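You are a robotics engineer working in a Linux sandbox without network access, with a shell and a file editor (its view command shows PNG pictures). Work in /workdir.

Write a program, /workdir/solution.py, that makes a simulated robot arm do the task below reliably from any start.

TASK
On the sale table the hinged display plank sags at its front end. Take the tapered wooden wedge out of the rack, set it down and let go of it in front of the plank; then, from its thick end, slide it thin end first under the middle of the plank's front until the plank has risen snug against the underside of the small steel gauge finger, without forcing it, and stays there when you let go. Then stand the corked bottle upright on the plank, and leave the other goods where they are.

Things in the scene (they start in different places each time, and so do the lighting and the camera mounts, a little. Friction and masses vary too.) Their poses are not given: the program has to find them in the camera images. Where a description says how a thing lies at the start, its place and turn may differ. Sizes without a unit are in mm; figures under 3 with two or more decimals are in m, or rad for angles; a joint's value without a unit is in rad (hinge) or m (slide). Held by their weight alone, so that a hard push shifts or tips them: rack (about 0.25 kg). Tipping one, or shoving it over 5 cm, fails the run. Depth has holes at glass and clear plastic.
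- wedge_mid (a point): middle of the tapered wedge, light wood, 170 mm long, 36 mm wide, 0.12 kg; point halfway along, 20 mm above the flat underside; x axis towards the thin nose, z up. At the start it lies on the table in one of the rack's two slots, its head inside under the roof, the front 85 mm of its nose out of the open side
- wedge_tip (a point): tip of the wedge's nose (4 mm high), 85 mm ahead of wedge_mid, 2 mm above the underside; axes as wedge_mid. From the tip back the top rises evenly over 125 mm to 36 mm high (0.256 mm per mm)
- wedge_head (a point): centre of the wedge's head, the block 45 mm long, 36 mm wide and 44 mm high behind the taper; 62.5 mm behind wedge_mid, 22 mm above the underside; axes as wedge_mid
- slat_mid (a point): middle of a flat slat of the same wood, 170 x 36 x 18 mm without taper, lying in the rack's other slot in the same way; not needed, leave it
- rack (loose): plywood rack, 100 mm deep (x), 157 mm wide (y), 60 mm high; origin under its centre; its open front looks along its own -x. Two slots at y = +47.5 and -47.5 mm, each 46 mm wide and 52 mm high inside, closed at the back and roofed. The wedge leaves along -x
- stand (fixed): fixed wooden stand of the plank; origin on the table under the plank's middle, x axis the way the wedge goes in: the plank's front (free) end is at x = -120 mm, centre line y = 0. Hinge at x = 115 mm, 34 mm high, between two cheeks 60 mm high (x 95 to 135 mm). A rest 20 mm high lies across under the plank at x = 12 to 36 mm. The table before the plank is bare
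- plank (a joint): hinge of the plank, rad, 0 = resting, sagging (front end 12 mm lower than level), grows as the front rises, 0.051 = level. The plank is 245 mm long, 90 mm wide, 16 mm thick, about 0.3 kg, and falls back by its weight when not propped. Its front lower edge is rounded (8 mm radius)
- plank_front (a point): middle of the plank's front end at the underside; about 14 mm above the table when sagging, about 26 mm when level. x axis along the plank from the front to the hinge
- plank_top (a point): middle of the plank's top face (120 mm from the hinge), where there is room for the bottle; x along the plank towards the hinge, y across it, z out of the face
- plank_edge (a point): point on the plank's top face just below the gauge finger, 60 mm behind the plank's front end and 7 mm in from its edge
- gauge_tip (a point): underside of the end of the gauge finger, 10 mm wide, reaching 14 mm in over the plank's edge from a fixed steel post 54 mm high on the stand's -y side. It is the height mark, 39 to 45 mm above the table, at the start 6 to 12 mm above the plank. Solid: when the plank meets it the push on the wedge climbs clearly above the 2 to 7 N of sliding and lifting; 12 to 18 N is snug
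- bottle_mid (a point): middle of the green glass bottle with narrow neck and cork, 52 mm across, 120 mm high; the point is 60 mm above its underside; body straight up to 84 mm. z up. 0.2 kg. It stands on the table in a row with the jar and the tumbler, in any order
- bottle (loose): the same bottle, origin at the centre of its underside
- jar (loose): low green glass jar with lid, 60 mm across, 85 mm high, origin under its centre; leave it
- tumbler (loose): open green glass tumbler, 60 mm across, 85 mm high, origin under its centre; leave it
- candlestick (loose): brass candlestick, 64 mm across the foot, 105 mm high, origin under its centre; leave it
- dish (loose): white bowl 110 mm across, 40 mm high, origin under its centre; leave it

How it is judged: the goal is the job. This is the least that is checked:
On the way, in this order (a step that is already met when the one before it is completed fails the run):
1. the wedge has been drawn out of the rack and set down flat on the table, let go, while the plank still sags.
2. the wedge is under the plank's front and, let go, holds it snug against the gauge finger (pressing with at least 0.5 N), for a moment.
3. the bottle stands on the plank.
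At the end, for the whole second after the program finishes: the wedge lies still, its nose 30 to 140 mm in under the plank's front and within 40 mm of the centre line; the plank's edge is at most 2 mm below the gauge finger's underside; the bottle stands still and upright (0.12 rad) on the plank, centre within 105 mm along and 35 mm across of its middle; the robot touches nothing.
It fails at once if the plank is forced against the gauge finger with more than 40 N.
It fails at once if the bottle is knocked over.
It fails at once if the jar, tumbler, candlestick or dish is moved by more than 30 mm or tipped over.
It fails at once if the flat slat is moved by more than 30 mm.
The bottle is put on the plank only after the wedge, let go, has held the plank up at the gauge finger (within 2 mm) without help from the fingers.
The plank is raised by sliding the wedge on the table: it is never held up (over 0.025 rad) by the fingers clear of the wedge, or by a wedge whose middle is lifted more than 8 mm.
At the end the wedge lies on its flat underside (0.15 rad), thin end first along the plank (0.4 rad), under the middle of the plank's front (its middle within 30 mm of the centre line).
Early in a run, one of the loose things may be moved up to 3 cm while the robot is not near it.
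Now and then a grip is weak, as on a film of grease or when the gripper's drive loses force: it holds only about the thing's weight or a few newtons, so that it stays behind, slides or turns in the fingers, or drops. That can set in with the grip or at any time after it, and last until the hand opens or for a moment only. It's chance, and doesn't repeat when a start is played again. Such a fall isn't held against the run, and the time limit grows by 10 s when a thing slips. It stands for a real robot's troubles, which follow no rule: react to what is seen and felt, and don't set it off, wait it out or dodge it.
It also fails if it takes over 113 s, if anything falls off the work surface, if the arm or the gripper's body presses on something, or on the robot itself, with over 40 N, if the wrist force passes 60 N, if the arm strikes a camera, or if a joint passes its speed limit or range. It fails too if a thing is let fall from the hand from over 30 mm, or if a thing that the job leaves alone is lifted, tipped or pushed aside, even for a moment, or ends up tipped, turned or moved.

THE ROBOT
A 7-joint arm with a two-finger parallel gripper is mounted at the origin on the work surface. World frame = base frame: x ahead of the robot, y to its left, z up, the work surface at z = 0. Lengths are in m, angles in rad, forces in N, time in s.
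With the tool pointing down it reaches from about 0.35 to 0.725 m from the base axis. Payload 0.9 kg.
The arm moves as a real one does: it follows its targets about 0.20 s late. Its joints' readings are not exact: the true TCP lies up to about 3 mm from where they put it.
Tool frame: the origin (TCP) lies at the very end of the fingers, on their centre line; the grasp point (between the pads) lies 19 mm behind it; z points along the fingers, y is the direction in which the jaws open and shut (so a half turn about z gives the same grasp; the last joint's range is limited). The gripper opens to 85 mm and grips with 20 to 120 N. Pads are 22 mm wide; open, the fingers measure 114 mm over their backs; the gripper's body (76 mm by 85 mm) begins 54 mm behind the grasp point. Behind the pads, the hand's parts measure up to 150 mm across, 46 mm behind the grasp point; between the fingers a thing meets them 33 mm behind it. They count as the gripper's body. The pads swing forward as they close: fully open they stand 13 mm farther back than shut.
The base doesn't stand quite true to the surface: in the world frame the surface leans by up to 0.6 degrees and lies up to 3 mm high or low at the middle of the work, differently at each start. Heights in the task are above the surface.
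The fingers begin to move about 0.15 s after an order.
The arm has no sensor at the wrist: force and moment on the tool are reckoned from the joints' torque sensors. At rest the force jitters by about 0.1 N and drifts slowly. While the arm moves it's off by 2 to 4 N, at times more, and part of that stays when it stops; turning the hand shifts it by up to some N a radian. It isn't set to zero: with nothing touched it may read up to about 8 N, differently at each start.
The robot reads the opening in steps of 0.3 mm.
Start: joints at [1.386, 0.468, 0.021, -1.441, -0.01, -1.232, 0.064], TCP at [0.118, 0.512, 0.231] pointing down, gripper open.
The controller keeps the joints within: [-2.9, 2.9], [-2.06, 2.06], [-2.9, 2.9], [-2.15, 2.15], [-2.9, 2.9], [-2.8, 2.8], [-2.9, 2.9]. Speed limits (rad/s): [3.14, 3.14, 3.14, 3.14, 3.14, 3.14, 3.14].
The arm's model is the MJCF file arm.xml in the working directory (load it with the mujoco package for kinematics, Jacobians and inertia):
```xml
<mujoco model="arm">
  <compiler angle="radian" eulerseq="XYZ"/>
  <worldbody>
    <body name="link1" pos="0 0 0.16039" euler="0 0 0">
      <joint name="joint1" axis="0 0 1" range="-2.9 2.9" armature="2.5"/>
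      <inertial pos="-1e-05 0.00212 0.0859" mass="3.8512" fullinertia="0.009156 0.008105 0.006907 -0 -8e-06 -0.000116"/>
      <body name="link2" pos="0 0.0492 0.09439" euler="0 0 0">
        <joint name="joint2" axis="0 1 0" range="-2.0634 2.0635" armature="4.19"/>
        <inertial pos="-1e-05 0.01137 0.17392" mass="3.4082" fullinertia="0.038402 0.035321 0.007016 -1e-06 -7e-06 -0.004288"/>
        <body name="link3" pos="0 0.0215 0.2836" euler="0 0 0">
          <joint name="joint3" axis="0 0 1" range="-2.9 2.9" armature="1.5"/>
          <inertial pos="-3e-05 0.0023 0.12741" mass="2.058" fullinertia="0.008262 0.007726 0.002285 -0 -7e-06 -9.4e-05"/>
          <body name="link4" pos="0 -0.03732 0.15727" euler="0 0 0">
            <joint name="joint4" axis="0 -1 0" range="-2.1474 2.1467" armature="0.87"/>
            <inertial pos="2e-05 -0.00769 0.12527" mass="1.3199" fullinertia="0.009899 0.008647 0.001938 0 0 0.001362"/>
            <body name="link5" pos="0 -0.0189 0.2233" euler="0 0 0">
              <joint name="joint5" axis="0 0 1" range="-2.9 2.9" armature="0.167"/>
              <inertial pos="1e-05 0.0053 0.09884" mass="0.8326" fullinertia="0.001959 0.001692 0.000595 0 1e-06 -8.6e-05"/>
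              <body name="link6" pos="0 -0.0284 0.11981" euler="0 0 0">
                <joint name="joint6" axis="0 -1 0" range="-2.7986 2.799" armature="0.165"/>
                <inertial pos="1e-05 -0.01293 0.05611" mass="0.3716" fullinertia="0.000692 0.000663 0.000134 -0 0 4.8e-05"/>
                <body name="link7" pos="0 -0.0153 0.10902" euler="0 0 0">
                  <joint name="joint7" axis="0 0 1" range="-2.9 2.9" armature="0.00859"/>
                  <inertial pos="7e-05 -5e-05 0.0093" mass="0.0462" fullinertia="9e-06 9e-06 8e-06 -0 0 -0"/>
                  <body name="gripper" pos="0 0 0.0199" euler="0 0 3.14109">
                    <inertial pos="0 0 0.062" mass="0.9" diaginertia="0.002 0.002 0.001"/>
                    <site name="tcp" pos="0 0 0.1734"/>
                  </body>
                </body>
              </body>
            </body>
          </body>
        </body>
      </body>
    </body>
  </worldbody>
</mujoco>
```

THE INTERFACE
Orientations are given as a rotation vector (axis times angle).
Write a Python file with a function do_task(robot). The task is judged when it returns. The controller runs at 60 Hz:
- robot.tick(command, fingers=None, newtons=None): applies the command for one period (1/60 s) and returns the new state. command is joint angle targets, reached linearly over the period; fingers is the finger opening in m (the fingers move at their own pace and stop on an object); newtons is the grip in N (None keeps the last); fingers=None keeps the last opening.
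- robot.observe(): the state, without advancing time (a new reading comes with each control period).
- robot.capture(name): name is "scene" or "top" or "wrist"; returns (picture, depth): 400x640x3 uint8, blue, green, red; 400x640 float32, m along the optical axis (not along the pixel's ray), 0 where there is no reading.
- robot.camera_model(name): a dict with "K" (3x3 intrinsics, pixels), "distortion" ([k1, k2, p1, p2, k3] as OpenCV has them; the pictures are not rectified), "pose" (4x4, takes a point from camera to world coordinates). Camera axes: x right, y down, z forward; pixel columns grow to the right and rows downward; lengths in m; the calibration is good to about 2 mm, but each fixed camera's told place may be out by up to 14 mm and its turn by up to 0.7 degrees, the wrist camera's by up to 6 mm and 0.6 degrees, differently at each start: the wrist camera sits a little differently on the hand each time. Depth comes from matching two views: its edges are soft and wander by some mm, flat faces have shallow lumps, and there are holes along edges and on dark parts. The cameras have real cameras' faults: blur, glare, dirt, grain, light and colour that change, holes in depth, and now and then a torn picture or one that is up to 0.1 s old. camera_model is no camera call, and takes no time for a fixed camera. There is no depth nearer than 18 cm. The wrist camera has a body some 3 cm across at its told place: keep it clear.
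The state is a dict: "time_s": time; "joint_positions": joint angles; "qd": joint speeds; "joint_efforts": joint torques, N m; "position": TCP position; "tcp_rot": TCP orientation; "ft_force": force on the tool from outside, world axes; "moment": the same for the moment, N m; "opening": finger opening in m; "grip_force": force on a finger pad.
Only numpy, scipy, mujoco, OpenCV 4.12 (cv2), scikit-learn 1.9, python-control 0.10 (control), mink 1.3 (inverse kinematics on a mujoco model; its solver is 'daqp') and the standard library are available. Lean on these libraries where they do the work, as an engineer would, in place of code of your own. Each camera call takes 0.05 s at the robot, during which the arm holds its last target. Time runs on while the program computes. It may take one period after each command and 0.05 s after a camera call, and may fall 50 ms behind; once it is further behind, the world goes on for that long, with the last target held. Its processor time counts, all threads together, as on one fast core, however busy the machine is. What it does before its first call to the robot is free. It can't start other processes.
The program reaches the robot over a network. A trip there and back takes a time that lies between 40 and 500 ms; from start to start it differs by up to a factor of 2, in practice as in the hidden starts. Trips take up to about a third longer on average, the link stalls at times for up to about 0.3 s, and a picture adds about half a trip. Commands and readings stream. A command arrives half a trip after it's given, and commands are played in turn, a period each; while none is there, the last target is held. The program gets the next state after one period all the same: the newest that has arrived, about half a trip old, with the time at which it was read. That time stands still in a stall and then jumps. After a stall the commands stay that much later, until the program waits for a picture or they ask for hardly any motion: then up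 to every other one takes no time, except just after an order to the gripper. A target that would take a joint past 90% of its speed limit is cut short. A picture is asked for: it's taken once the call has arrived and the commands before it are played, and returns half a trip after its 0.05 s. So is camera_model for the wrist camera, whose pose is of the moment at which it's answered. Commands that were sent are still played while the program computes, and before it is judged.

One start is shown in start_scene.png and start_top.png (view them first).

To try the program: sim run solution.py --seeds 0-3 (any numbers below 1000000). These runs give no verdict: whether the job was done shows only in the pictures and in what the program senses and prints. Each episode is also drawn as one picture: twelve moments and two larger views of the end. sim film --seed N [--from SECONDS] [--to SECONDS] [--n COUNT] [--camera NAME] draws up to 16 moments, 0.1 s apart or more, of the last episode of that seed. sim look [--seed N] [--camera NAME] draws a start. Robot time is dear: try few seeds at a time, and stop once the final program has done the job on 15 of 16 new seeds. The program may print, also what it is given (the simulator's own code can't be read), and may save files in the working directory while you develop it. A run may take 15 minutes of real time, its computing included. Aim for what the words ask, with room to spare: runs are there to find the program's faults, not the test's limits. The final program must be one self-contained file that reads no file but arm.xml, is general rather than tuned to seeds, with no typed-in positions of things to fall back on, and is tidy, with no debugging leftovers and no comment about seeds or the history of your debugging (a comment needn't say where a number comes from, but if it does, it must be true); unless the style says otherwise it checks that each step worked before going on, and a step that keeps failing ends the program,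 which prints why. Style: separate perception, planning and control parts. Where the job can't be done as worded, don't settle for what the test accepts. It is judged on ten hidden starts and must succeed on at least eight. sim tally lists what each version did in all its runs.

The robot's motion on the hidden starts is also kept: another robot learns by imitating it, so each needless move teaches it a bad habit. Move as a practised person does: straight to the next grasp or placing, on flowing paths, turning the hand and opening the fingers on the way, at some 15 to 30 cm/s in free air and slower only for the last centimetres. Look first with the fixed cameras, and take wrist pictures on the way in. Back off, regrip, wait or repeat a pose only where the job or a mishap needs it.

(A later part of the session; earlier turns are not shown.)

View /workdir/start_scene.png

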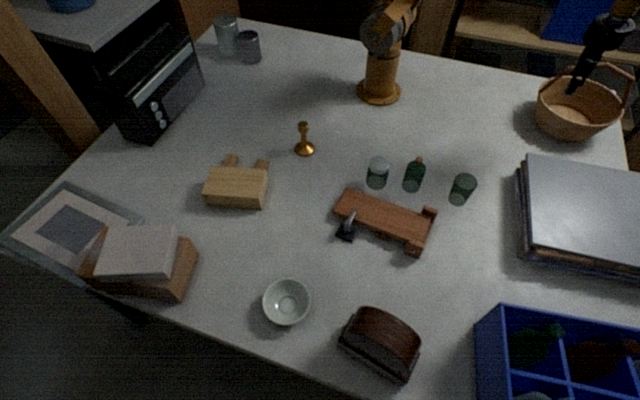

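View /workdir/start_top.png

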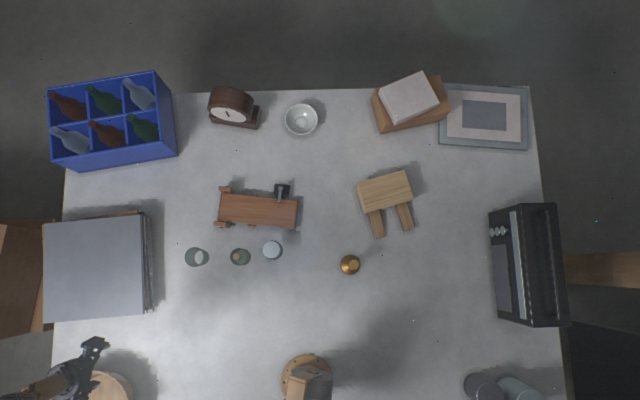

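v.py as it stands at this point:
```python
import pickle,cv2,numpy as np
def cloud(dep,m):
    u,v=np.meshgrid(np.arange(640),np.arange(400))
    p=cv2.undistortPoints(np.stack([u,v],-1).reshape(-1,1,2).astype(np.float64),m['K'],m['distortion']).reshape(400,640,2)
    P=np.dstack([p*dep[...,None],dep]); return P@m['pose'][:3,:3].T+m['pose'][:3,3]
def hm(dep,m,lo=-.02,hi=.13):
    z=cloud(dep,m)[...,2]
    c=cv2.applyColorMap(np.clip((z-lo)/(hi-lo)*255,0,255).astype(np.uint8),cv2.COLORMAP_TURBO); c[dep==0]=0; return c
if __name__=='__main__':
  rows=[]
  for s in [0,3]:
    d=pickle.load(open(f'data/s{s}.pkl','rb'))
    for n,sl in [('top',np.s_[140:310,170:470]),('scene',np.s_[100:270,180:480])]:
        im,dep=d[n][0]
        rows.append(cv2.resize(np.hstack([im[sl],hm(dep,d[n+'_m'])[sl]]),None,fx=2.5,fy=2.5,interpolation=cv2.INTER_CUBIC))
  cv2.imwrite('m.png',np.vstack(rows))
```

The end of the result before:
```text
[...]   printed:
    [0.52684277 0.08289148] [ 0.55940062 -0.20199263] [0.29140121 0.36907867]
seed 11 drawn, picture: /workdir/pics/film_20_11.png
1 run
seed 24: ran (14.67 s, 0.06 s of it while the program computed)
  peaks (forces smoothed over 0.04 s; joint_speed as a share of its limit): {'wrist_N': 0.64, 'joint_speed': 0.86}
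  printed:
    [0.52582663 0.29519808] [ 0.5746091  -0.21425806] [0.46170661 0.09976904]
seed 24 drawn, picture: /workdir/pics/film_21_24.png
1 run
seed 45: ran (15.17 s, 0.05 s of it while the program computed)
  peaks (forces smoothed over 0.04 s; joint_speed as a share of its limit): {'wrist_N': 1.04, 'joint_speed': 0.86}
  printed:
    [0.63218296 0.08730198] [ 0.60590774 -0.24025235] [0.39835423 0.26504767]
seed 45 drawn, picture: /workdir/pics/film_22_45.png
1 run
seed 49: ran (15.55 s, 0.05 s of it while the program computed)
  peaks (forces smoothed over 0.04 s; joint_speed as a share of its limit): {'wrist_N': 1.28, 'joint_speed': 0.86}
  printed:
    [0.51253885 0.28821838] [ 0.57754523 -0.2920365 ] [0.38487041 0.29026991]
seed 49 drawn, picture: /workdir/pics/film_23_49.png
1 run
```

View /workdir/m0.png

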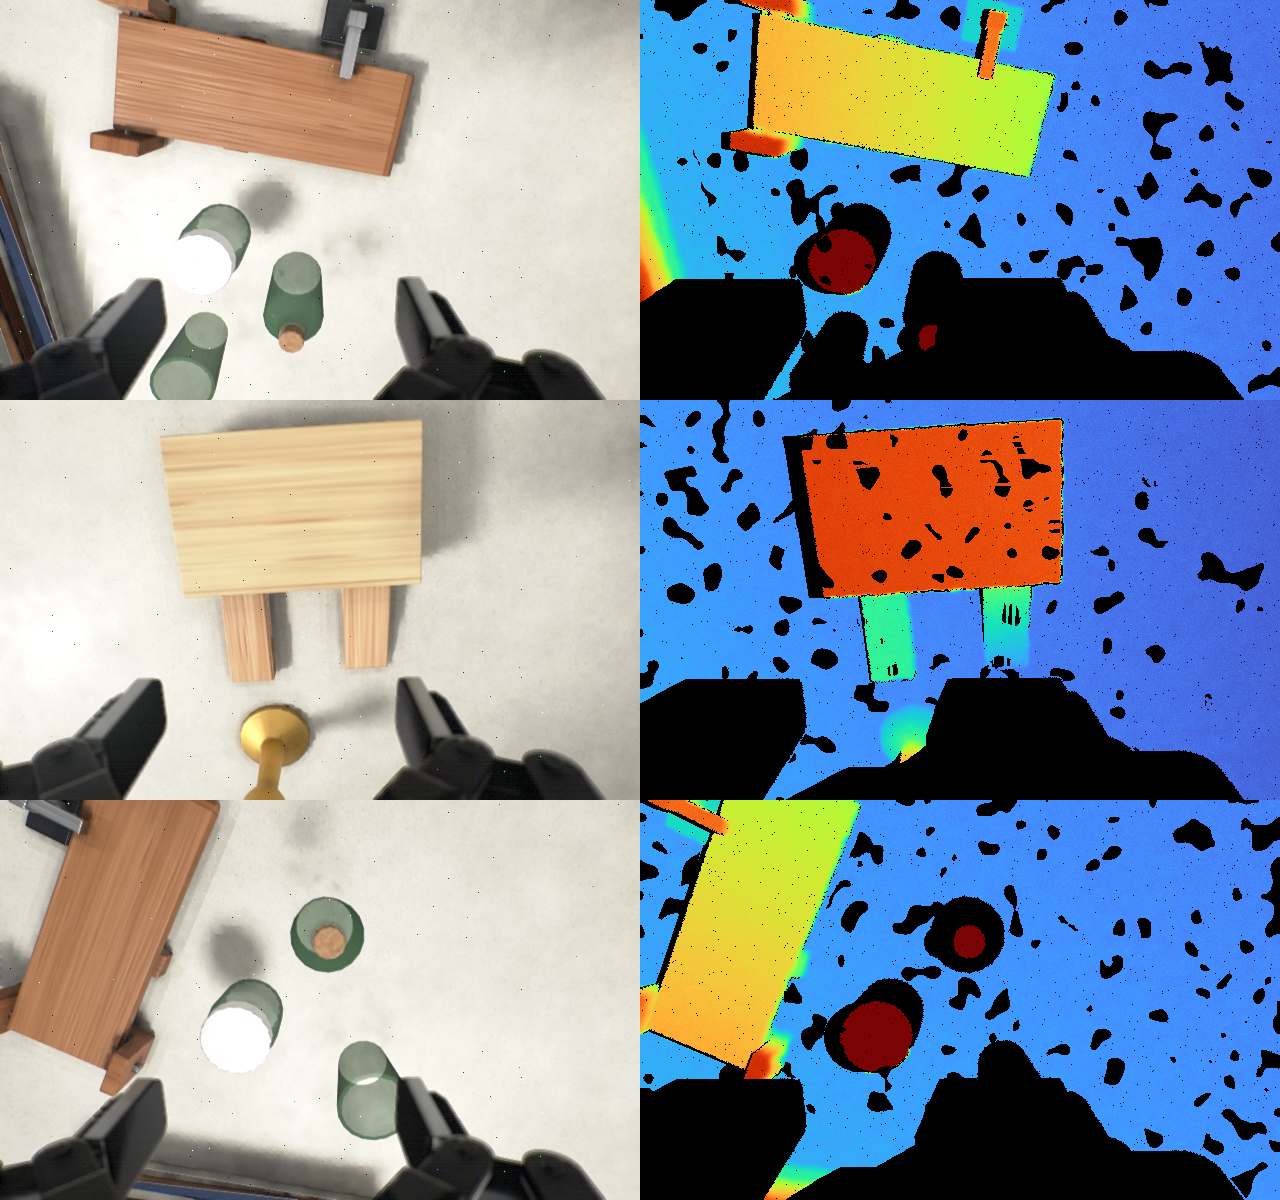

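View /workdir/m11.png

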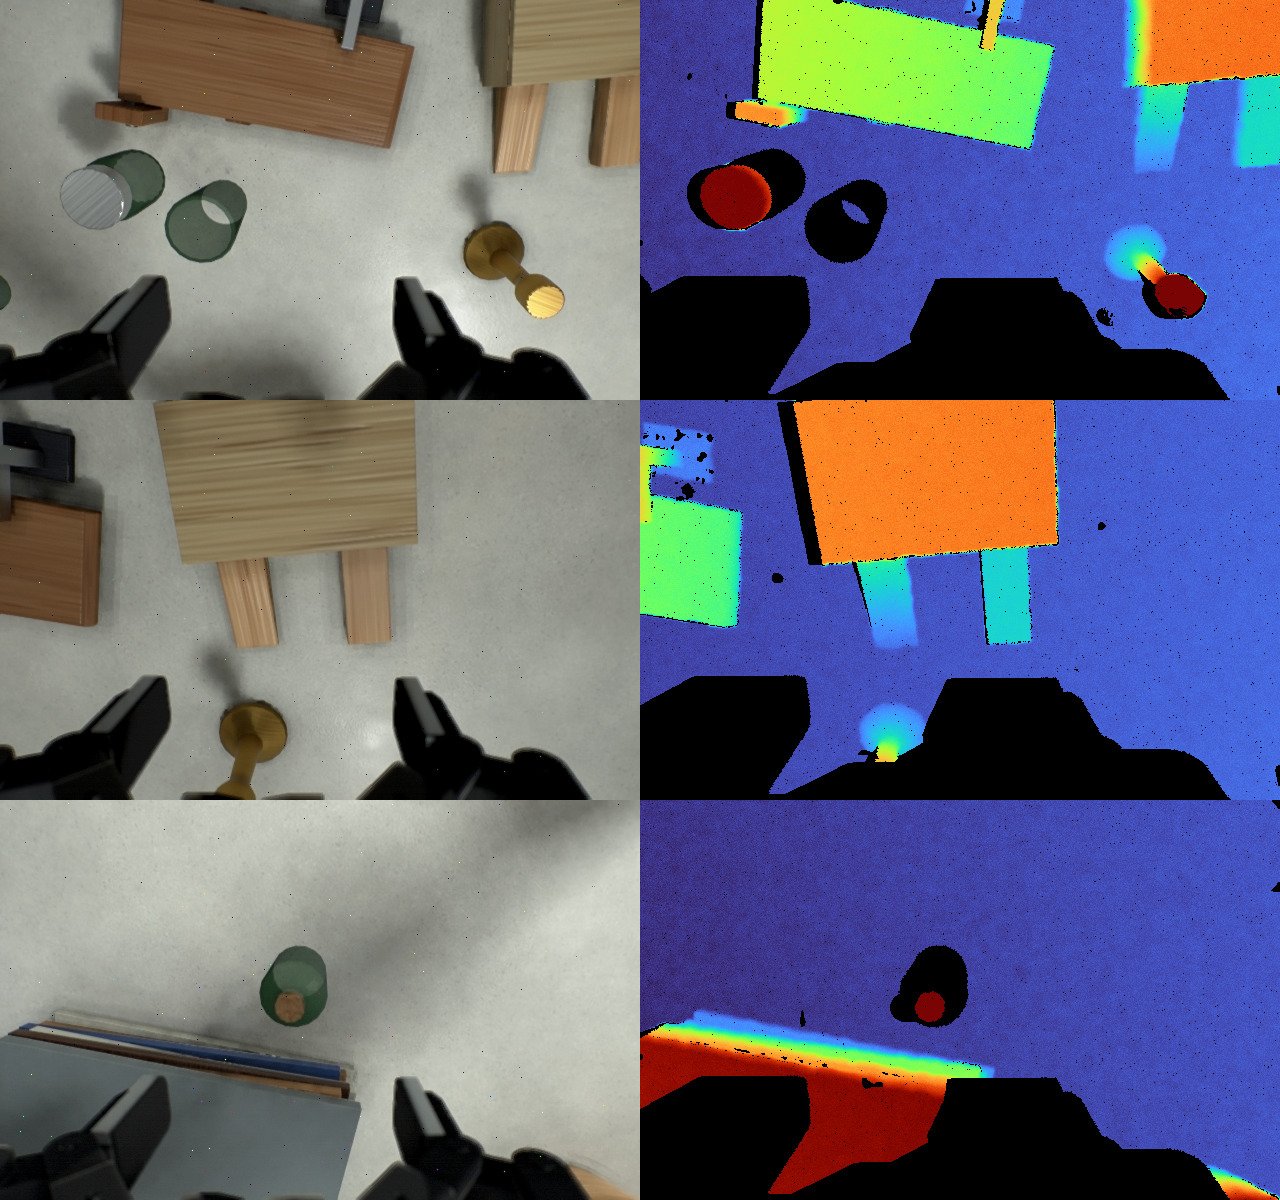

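```bash
cd /workdir; cat > t3.py <<'E'
import pickle,cv2,numpy as np
from v import *
from scipy.spatial.transform import Rotation as R
np.set_printoptions(precision=4,suppress=True,linewidth=150)
def T(s):
    T=np.eye(4);T[:3,:3]=R.from_rotvec(s['tcp_rot']).as_matrix();T[:3,3]=s['position'];return T
def plane(P,ok):
    Q=P[ok][::5];A=np.c_[Q[:,:2],np.ones(len(Q))];c=np.array([0,0,np.percentile(Q[:,2],30)])
    for t in [.02,.012,.008,.005,.003]:
        k=abs(Q[:,2]-A@c)<t;c=np.linalg.lstsq(A[k],Q[k,2],rcond=None)[0]
    return c,(Q[k,2]-A[k]@c).std()
def fingers(im):
    g=cv2.GaussianBlur(cv2.medianBlur(im,3).astype(np.float32).mean(2),(0,0),1.0)
    gx=cv2.Sobel(g,cv2.CV_32F,1,0); gy=cv2.Sobel(g,cv2.CV_32F,0,1)
    def peak(p):
        i=int(np.argmax(p[1:-1]))+1
        return i+0.5*(p[i-1]-p[i+1])/(p[i-1]-2*p[i]+p[i+1])
    ul=130+peak(gx[292:312,130:195].mean(0)); ur=360+peak(-gx[292:312,360:425].mean(0))
    a,b=int(ul),int(ur)
    vl=235+peak(-gy[235:300,a-24:a-10].mean(1)); vr=235+peak(-gy[235:300,b+6:b+20].mean(1))
    v=int((vl+vr)/2)
    ul=130+peak(gx[v+28:v+42,130:195].mean(0)); ur=360+peak(-gx[v+28:v+42,360:425].mean(0))
    return np.array([ul,ur,vl,vr])
res=[]
for s in [0,11,24,45,49]:
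    D=pickle.load(open(f'data/w{s}.pkl','rb'));L=[l for l in D['looks'] if l[0]=='wrist']
    X=np.linalg.inv(T(L[0][3]))@L[0][2]['pose']
    f=fingers(L[0][1][0]); z=.148*228.3/(f[1]-f[0]); 
    dx=((f[0]+f[1])/2-317.8)*z/393-(275-317.8)*.148/393; dy=((f[2]+f[3])/2-203)*(z-.006)/392.4-(268-203)*.142/392.4
    print('seed',s,f,'cam shift',-np.array([dx,dy,z-.148]))
    X[:3,3]-=X[:3,:3]@[dx,dy,z-.148]
    row=[]
    for n,(im,dep),m,st in L:
        m=dict(L[0][2],pose=T(st)@X); P=cloud(dep,m); c,sd=plane(P,dep>0)
        h=P[...,2]-P[...,:2]@c[:2]-c[2]
        cm=(dep>0)&(h>.114)&(h<.128); cm=cv2.morphologyEx(cm.astype(np.uint8),cv2.MORPH_OPEN,np.ones((5,5)))
        nn,l,stt,_=cv2.connectedComponentsWithStats(cm)
        ck=[(P[l==i].mean(0),np.median(h[l==i]).round(4),np.round(cv2.minEnclosingCircle(P[l==i][:,:2].astype(np.float32)*1000)[1],1)) for i in range(1,nn) if 300<stt[i,4]<1200]
        p=m['pose'][:3,3]+m['pose'][:3,2]*m['pose'][2,3]*.9
        print('  at',p[:2],'slope',c[:2],'z',round(c[:2]@p[:2]+c[2],4),'sd',round(sd,4),fingers(im).round(1),ck)
        x=cv2.applyColorMap(np.clip((h+.003)/.006*255,0,255).astype(np.uint8),cv2.COLORMAP_TURBO);x[dep==0]=0;row.append(cv2.resize(x,None,fx=.5,fy=.5))
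    res.append(np.hstack(row))
    for n,(im,dep),m,st in D['looks']:
        if n!='wrist':
            P=cloud(dep,m);c,sd=plane(P,(dep>0)&(abs(P[...,0]-.5)<.25)&(abs(P[...,1])<.4))
            h=P[...,2]-P[...,:2]@c[:2]-c[2];o=[]
            for lo,hi in [(.05,.07),(.075,.093),(.095,.13)]:
                nn,l,stt,_=cv2.connectedComponentsWithStats(((h>lo)&(h<hi)&(dep>0)&(abs(P[...,0]-.47)<.22)&(abs(P[...,1])<.4)).astype(np.uint8))
                o+=[tuple((P[l==i][:,:2].mean(0)*1000).astype(int).tolist()) for i in range(1,nn) if stt[i,4]>(40 if lo>.09 else 200)]
            print('    ',n,round(st['time_s'],1),c,o)
cv2.imwrite('m.png',np.vstack(res))
E
python t3.py; python -c "import matplotlib; print(1)"
```

View /workdir/m.png

```text
seed 0 [165.1378 394.9605 277.494  276.3934] cam shift [-0.002  -0.0031  0.001 ]
  at [0.1269 0.4887] slope [-0.016   0.0105] z 0.0083 sd 0.0016 [165.1 395.  277.5 276.4] []
  at [0.4515 0.2069] slope [-0.0057  0.0147] z 0.0056 sd 0.0008 [165.4 395.2 278.1 276.7] []
  at [ 0.4668 -0.2236] slope [-0.0052  0.0168] z 0.003 sd 0.0007 [165.2 395.2 278.1 276.9] []
  at [0.3568 0.2702] slope [0.005  0.0099] z 0.006 sd 0.0008 [165.5 395.2 277.7 277. ] [(array([0.3668, 0.2098, 0.1253]), np.float64(0.1199), np.float64(10.0))]
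  at [0.3926 0.1852] slope [-0.011   0.0011] z 0.0055 sd 0.0008 [164.6 395.5 277.8 268.2] [(array([0.3653, 0.2096, 0.1254]), np.float64(0.1197), np.float64(10.2))]
     top 0.7 [-0.003   0.0071  0.0047] [(538, -210), (422, 299)]
     scene 1.0 [-0.0089  0.0155  0.017 ] [(527, -208), (411, 300), (329, -186)]
     scene 4.5 [-0.0089  0.0143  0.017 ] [(527, -208), (410, 300), (326, -186)]
     scene 7.4 [-0.0082  0.0148  0.0165] [(527, -208), (410, 301), (328, -184)]
     scene 13.6 [-0.0083  0.0149  0.0168] [(527, -208), (411, 301), (327, -186)]
seed 11 [169.7667 392.481  275.2358 276.7446] cam shift [-0.002  -0.0036 -0.0037]
  at [0.1272 0.4893] slope [ 0.0062 -0.0039] z -0.0016 sd 0.0015 [169.8 392.5 275.2 276.7] [(array([0.303 , 0.3772, 0.1188]), np.float64(0.1195), np.float64(11.1))]
  at [0.4154 0.0289] slope [-0.001  -0.0102] z 0.0003 sd 0.0008 [170.1 392.8 275.2 276.8] []
  at [ 0.4859 -0.216 ] slope [-0.0011 -0.009 ] z 0.001 sd 0.0008 [169.9 392.9 275.3 276.9] []
  at [0.2736 0.4109] slope [-0.007  -0.0046] z -0.0016 sd 0.0008 [168.4 393.5 250.7 276.6] [(array([0.2964, 0.3994, 0.1176]), np.float64(0.1195), np.float64(9.9))]
  at [0.3089 0.3275] slope [ 0.0095 -0.004 ] z -0.0011 sd 0.0008 [170.1 371.6 276.4 276.7] [(array([0.2981, 0.4007, 0.1179]), np.float64(0.1194), np.float64(9.8))]
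     top 0.6 [-0.0035 -0.0048 -0.0005] [(558, -200)]
     scene 0.8 [-0.0014 -0.0059 -0.0044] [(573, -203), (427, 203), (349, -165)]
     scene 4.4 [-0.0002 -0.0061 -0.0051] [(573, -204), (427, 202)]
     scene 7.3 [-0.0015 -0.0066 -0.0043] [(574, -204), (425, 202), (348, -167)]
     scene 13.4 [-0.0006 -0.0062 -0.0049] [(574, -204), (426, 203)]
seed 24 [150.2448 377.4842 253.1099 252.2901] cam shift [ 0.0043  0.0054 -0.0007]
  at [0.1311 0.4788] slope [-0.0044  0.0176] z 0.0052 sd 0.0017 [150.2 377.5 253.1 252.3] []
  at [0.405 0.235] slope [0.0058 0.013 ] z 0.0039 sd 0.0008 [149.8 377.2 253.3 252.2] [(array([0.4647, 0.0585, 0.1211]), np.float64(0.1196), np.float64(10.7))]
  at [ 0.4915 -0.2341] slope [0.0064 0.0153] z 0.0004 sd 0.0008 [149.7 377.4 253.4 252.4] []
  at [0.4354 0.149 ] slope [0.009  0.0076] z 0.0035 sd 0.0008 [150.1 377.2 253.4 252.3] [(array([0.4649, 0.0555, 0.1229]), np.float64(0.1199), np.float64(9.8))]
  at [0.4881 0.0506] slope [-0.002   0.0103] z 0.0027 sd 0.0008 [150.1 377.4 253.1 252.3] [(array([0.4632, 0.0559, 0.1223]), np.float64(0.1197), np.float64(10.3))]
     top 0.6 [ 0.0021  0.0123 -0.0025] [(571, -213), (368, -168)]
     scene 0.8 [ 0.0051  0.0017 -0.0072] [(588, -224), (413, 206), (382, -182)]
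     scene 4.2 [ 0.0059  0.0016 -0.0077] [(589, -224), (414, 205), (382, -182)]
     scene 7.2 [ 0.0061  0.0019 -0.0078] [(590, -224), (413, 203), (382, -181)]
     scene 13.2 [ 0.007   0.002  -0.0084] [(589, -223), (415, 205), (383, -182)]
seed 45 [163.8704 387.4496 271.2552 272.6473] cam shift [ 0.0001 -0.002  -0.0031]
  at [0.1288 0.4872] slope [-0.0047  0.0031] z 0.0069 sd 0.0016 [163.9 387.4 271.3 272.6] []
  at [0.519  0.0313] slope [-0.007  -0.0036] z 0.0048 sd 0.0008 [163.9 387.3 271.2 272.6] []
  at [ 0.531  -0.2563] slope [-0.0063 -0.0026] z 0.0047 sd 0.0007 [163.8 387.5 271.4 272.9] []
  at [0.378  0.3079] slope [-0.0112 -0.0011] z 0.0052 sd 0.0008 [163.9 387.3 271.3 273.2] [(array([0.3682, 0.2582, 0.1249]), np.float64(0.1197), np.float64(10.2))]
  at [0.418  0.2232] slope [-0.0006  0.0007] z 0.0055 sd 0.0008 [163.7 387.3 271.4 272.8] [(array([0.3693, 0.2588, 0.1252]), np.float64(0.1199), np.float64(10.0))]
     top 0.8 [ 0.0029 -0.0067  0.0035] [(605, -238), (326, 310), (399, 265)]
     scene 1.1 [-0.0075  0.0014  0.0157] [(596, -222), (390, -136)]
     scene 4.6 [-0.0066  0.0016  0.0151] [(595, -221), (314, 323), (390, -137)]
     scene 7.6 [-0.0069  0.0015  0.0154] [(595, -223), (392, -137)]
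     scene 13.7 [-0.0067  0.0011  0.0152] [(595, -222), (390, -136)]
seed 49 [165.711  396.3414 260.8933 260.2487] cam shift [-0.0024  0.0029  0.0015]
  at [0.1252 0.4831] slope [-0.0118  0.0103] z 0.0077 sd 0.0016 [165.7 396.3 260.9 260.2] []
  at [0.3943 0.2346] slope [-0.0077  0.0113] z 0.0044 sd 0.0008 [165.6 396.1 260.8 260.2] [(array([0.385 , 0.3149, 0.1249]), np.float64(0.12), np.float64(10.2))]
  at [ 0.4969 -0.3053] slope [-0.0068  0.0136] z -0.0002 sd 0.0007 [165.3 396.2 260.9 260.4] []
  at [0.3655 0.3388] slope [-0.0014  0.0119] z 0.0051 sd 0.0008 [165.3 396.2 260.8 260.2] [(array([0.3847, 0.3156, 0.1247]), np.float64(0.12), np.float64(10.1))]
  at [0.4037 0.2421] slope [-0.0056  0.003 ] z 0.0045 sd 0.0008 [165.7 396.4 260.8 260.4] [(array([0.3841, 0.3141, 0.1249]), np.float64(0.1201), np.float64(9.9))]
     top 0.8 [-0.0035  0.0136  0.0022] [(575, -290)]
     scene 1.1 [-0.0028  0.0101  0.0007] [(581, -282), (451, 91), (373, -117)]
     scene 4.7 [-0.0029  0.0105  0.0007] [(582, -282), (452, 91), (373, -118), (383, 318)]
     scene 7.8 [-0.003   0.0106  0.0008] [(582, -283), (451, 92), (372, -118), (381, 318)]
     scene 14.1 [-0.0029  0.0106  0.0007] [(582, -282), (453, 91), (372, -119)]
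1
```

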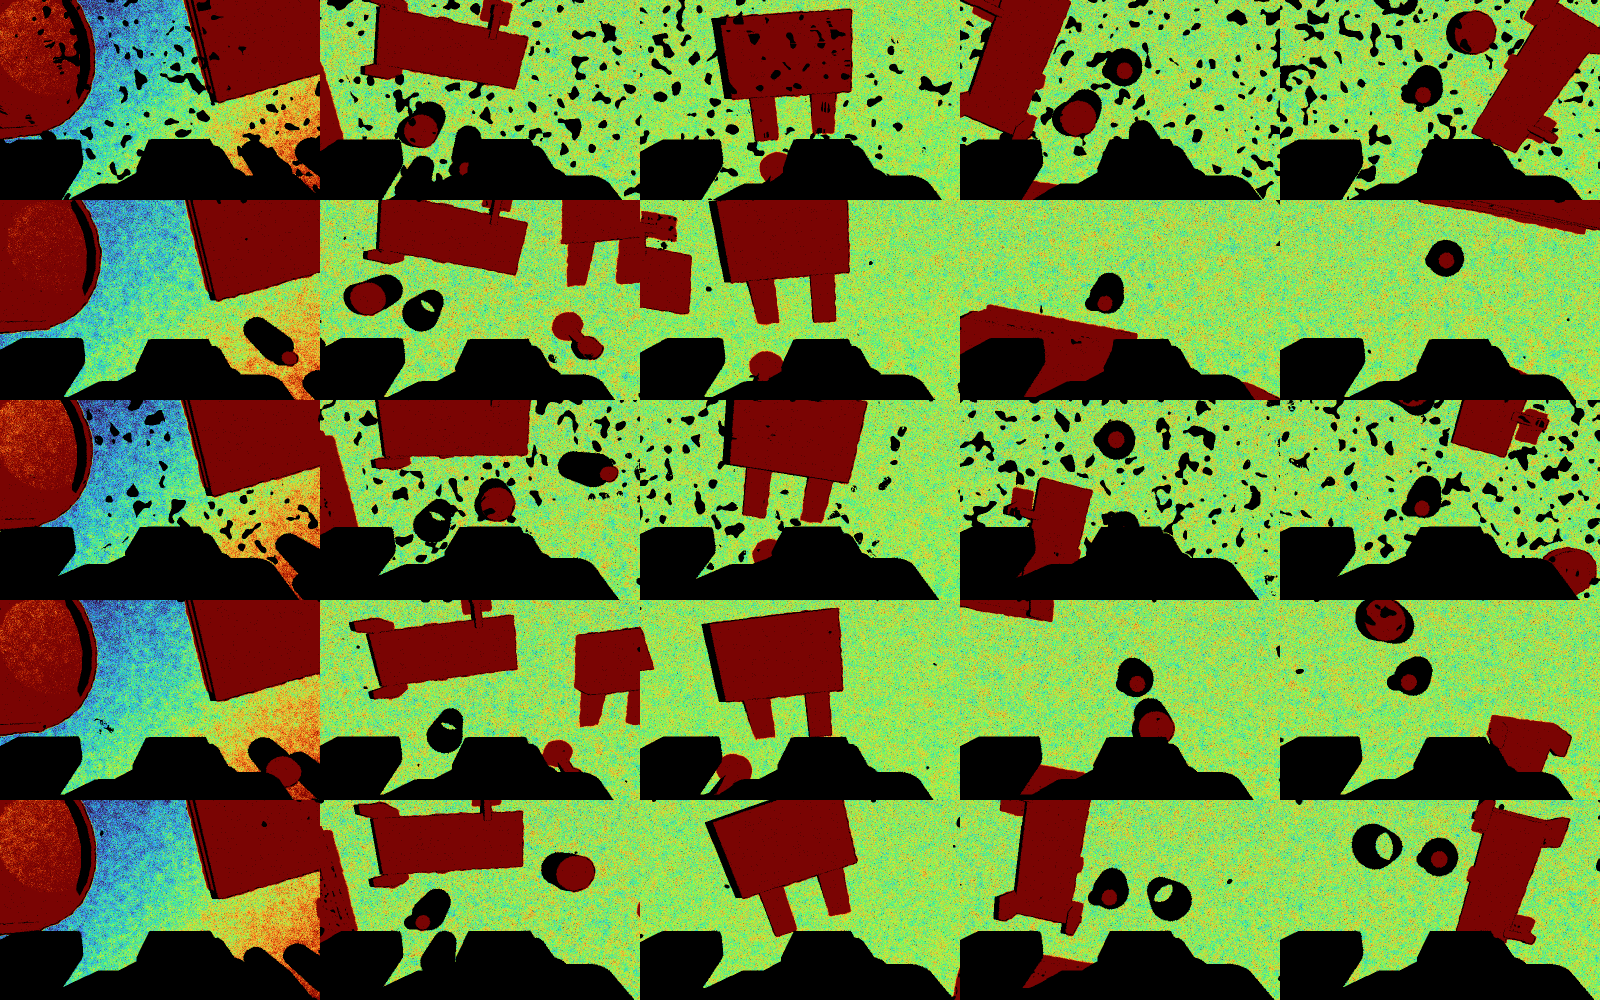

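```bash
cd /workdir; cat > t4.py <<'E'
import pickle,numpy as np,matplotlib;matplotlib.use('Agg');import matplotlib.pyplot as plt
from v import *
from scipy.spatial.transform import Rotation as R
f,a=plt.subplots(4,2,figsize=(17,14))
for j,s in enumerate([0,49]):
    D=pickle.load(open(f'data/w{s}.pkl','rb'));L=D['log']
    x=np.array([l[0] for l in L]);p=np.array([l[2]['position'] for l in L]);F=np.array([l[2]['ft_force'] for l in L]);t=np.array([l[2]['time_s'] for l in L])
    a[0,j].plot(x[:,:3]);a[0,j].plot(p,'--');a[1,j].plot((p-x[:,:3])*1000);a[1,j].set_ylim(-4,4);a[1,j].grid();a[2,j].plot(F)
    print(np.round(np.diff(t)[:60]*60,1))
    print([ (l[3]['position']-x[i,:3]).round(4) for l,i in zip([l for l in D['looks'] if l[0]=='wrist'][1:],[173,317,491,-1])])
def T(s):
    T=np.eye(4);T[:3,:3]=R.from_rotvec(s['tcp_rot']).as_matrix();T[:3,3]=s['position'];return T
D=pickle.load(open(f'data/w11.pkl','rb'));L=[l for l in D['looks'] if l[0]=='wrist']
X=np.linalg.inv(T(L[0][3]))@L[0][2]['pose']
P=cloud(L[1][1][1],dict(L[0][2],pose=T(L[1][3])@X));ok=L[1][1][1]>0
Q=P[200:330,450:580][ok[200:330,450:580]];c=Q[Q[:,2]>.098][:,:2].mean(0);a[3,0].plot(np.linalg.norm(Q[:,:2]-c,axis=1)*1000,Q[:,2]*1000,'.',ms=1);a[3,0].set_xlim(0,50);a[3,0].grid()
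D=pickle.load(open(f'data/w49.pkl','rb'));im=[l for l in D['looks'] if l[0]=='wrist'][1][1][0];im2=pickle.load(open(f'data/w24.pkl','rb'))['looks'][3][1][0]
a[3,1].imshow(np.hstack([im[180:300,160:280,::-1],im2[70:190,470:620,::-1]]),interpolation='bicubic')
plt.tight_layout();plt.savefig('m.png',dpi=90)
E
python t4.py
```

View /workdir/m.png

View /workdir/pics/film_22_45.png

```text
[1.  1.  1.  1.  2.  1.  1.5 1.  1.  1.  1.  0.5 0.  1.  1.  2.  1.  1.
 1.  1.  0.5 1.  1.  2.  1.  0.5 0.  1.  1.  2.  1.  0.5 0.5 1.  1.5 1.
 1.  1.5 1.  1.  1.  1.  0.5 0.  1.  1.  2.5 1.  0.  1.  1.  2.  1.  0.5
 0.  1.  1.  2.5 1.  1.5]
[array([-0.    , -0.0001,  0.    ]), array([0.0001, 0.0002, 0.0001]), array([-0.0001, -0.    , -0.    ]), array([-0.0001,  0.0004, -0.0001])]
[1.  1.5 1.  1.  0.5 0.  0.  0.5 1.  1.  2.  1.  1.  0.5 1.  1.  1.  3.5
 0.5 1.  1.  1.  0.5 0.5 1.  1.  1.  0.5 1.  1.  2.  1.  1.  1.5 1.  1.
 0.5 0.5 1.  1.  1.5 1.  1.  1.5 1.  1.  1.  1.  1.  1.  0.5 0.5 1.  1.
 1.  2.  1.  1.  1.  1. ]
[array([-0.    , -0.0001,  0.    ]), array([-0.    ,  0.0003,  0.0002]), array([-0.0001, -0.0003,  0.    ]), array([-0.0002,  0.0006, -0.0001])]
```

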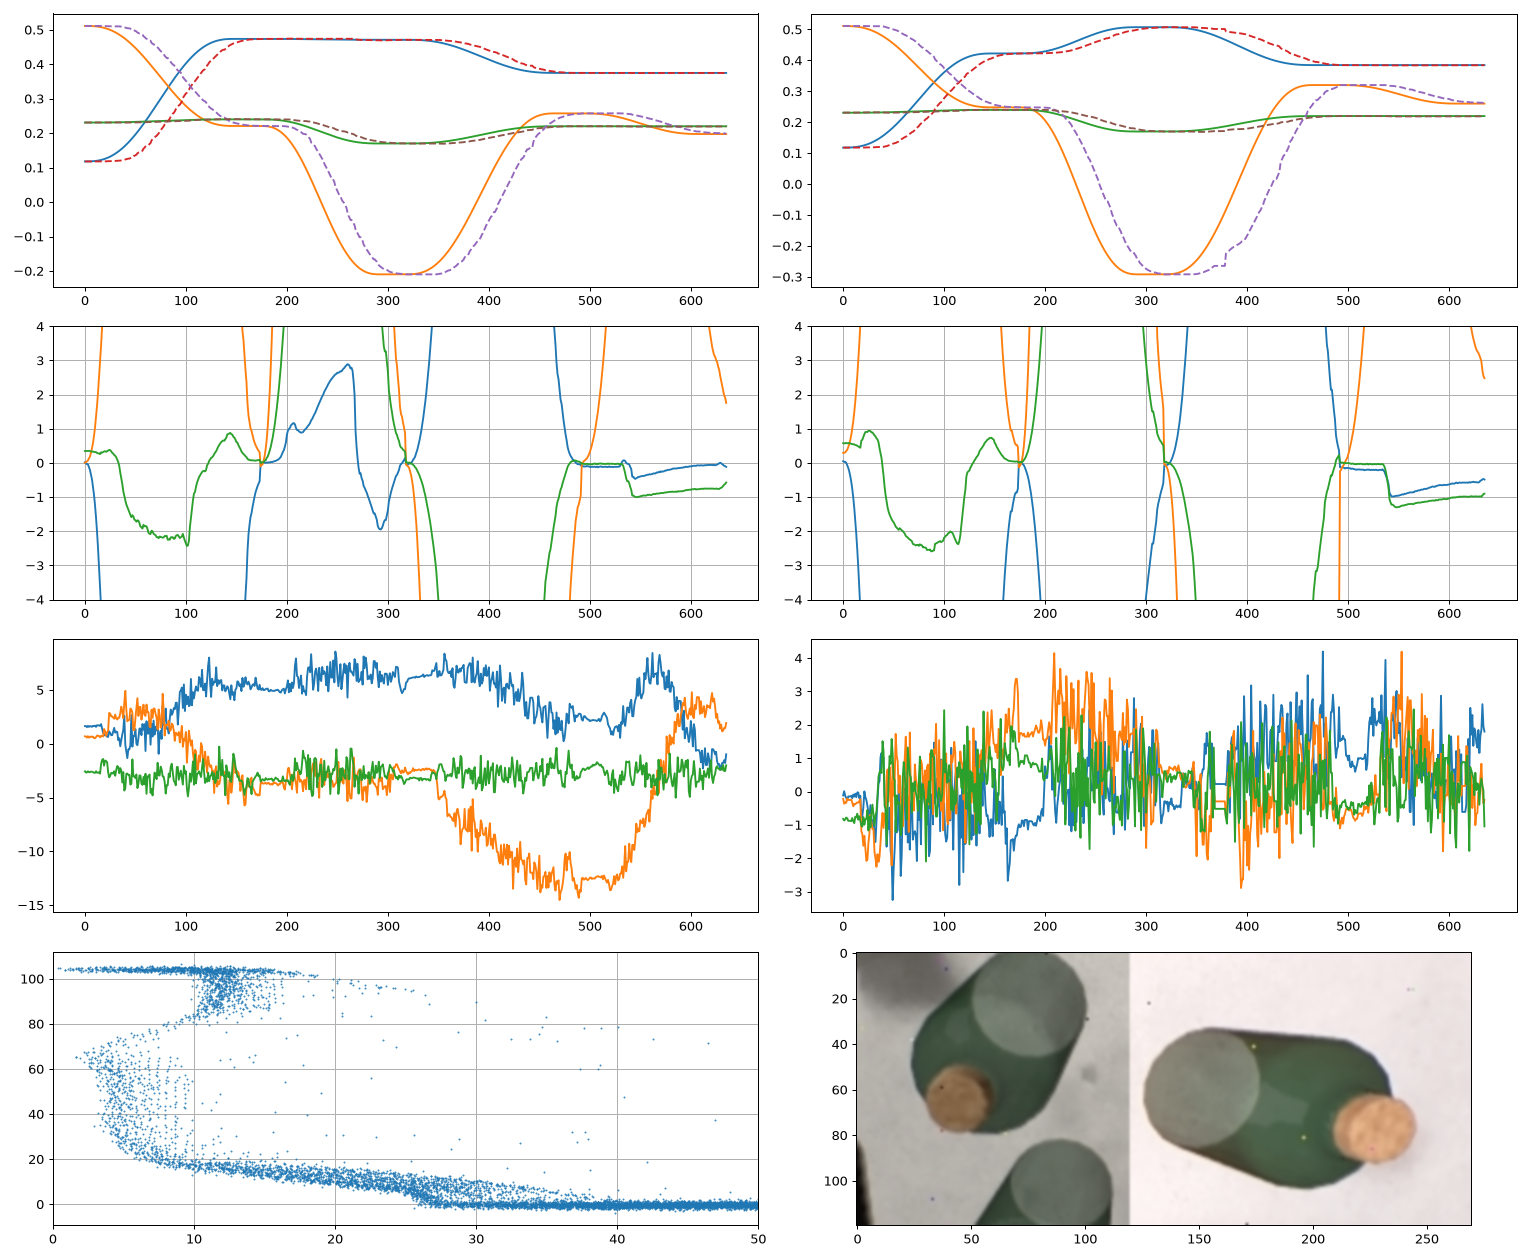

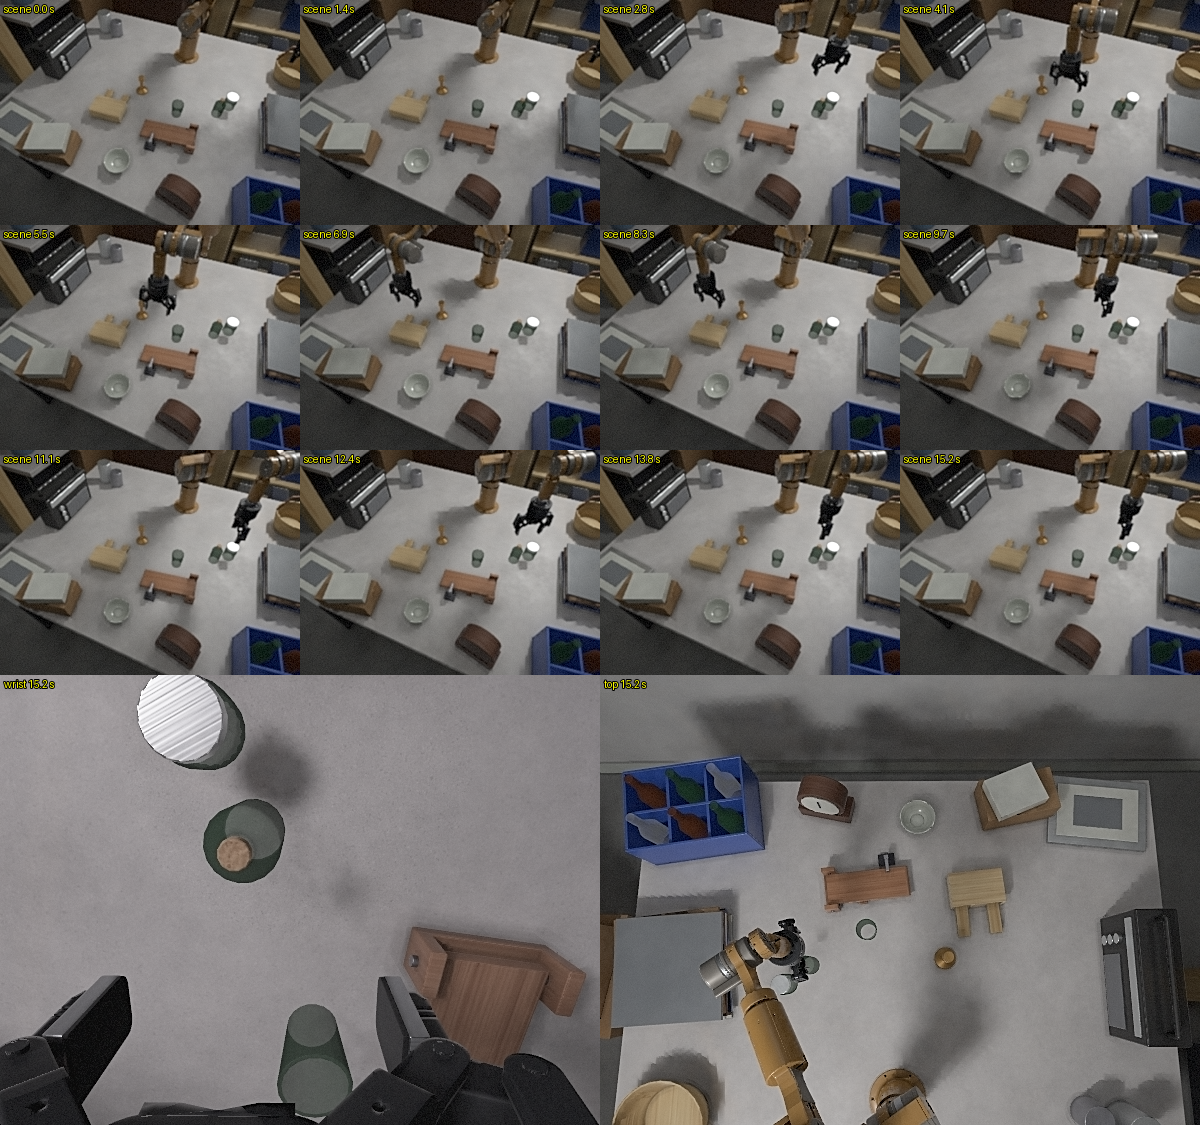

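```bash
cd /workdir; cat > t5.py <<'E'
import pickle,cv2,numpy as np,glob
from v import *
t=[]
for f in sorted(glob.glob('data/s*.pkl')):
    d=pickle.load(open(f,'rb'));im,dep=d['top'][0];sl=np.s_[160:310,150:420]
    t.append(cv2.resize(np.hstack([im[sl],hm(dep,d['top_m'])[sl]]),None,fx=1.2,fy=1.2))
cv2.imwrite('m.png',np.vstack([np.hstack(t[i:i+3]) for i in range(0,18,3)]))
E
python t5.py
```

View /workdir/m.png

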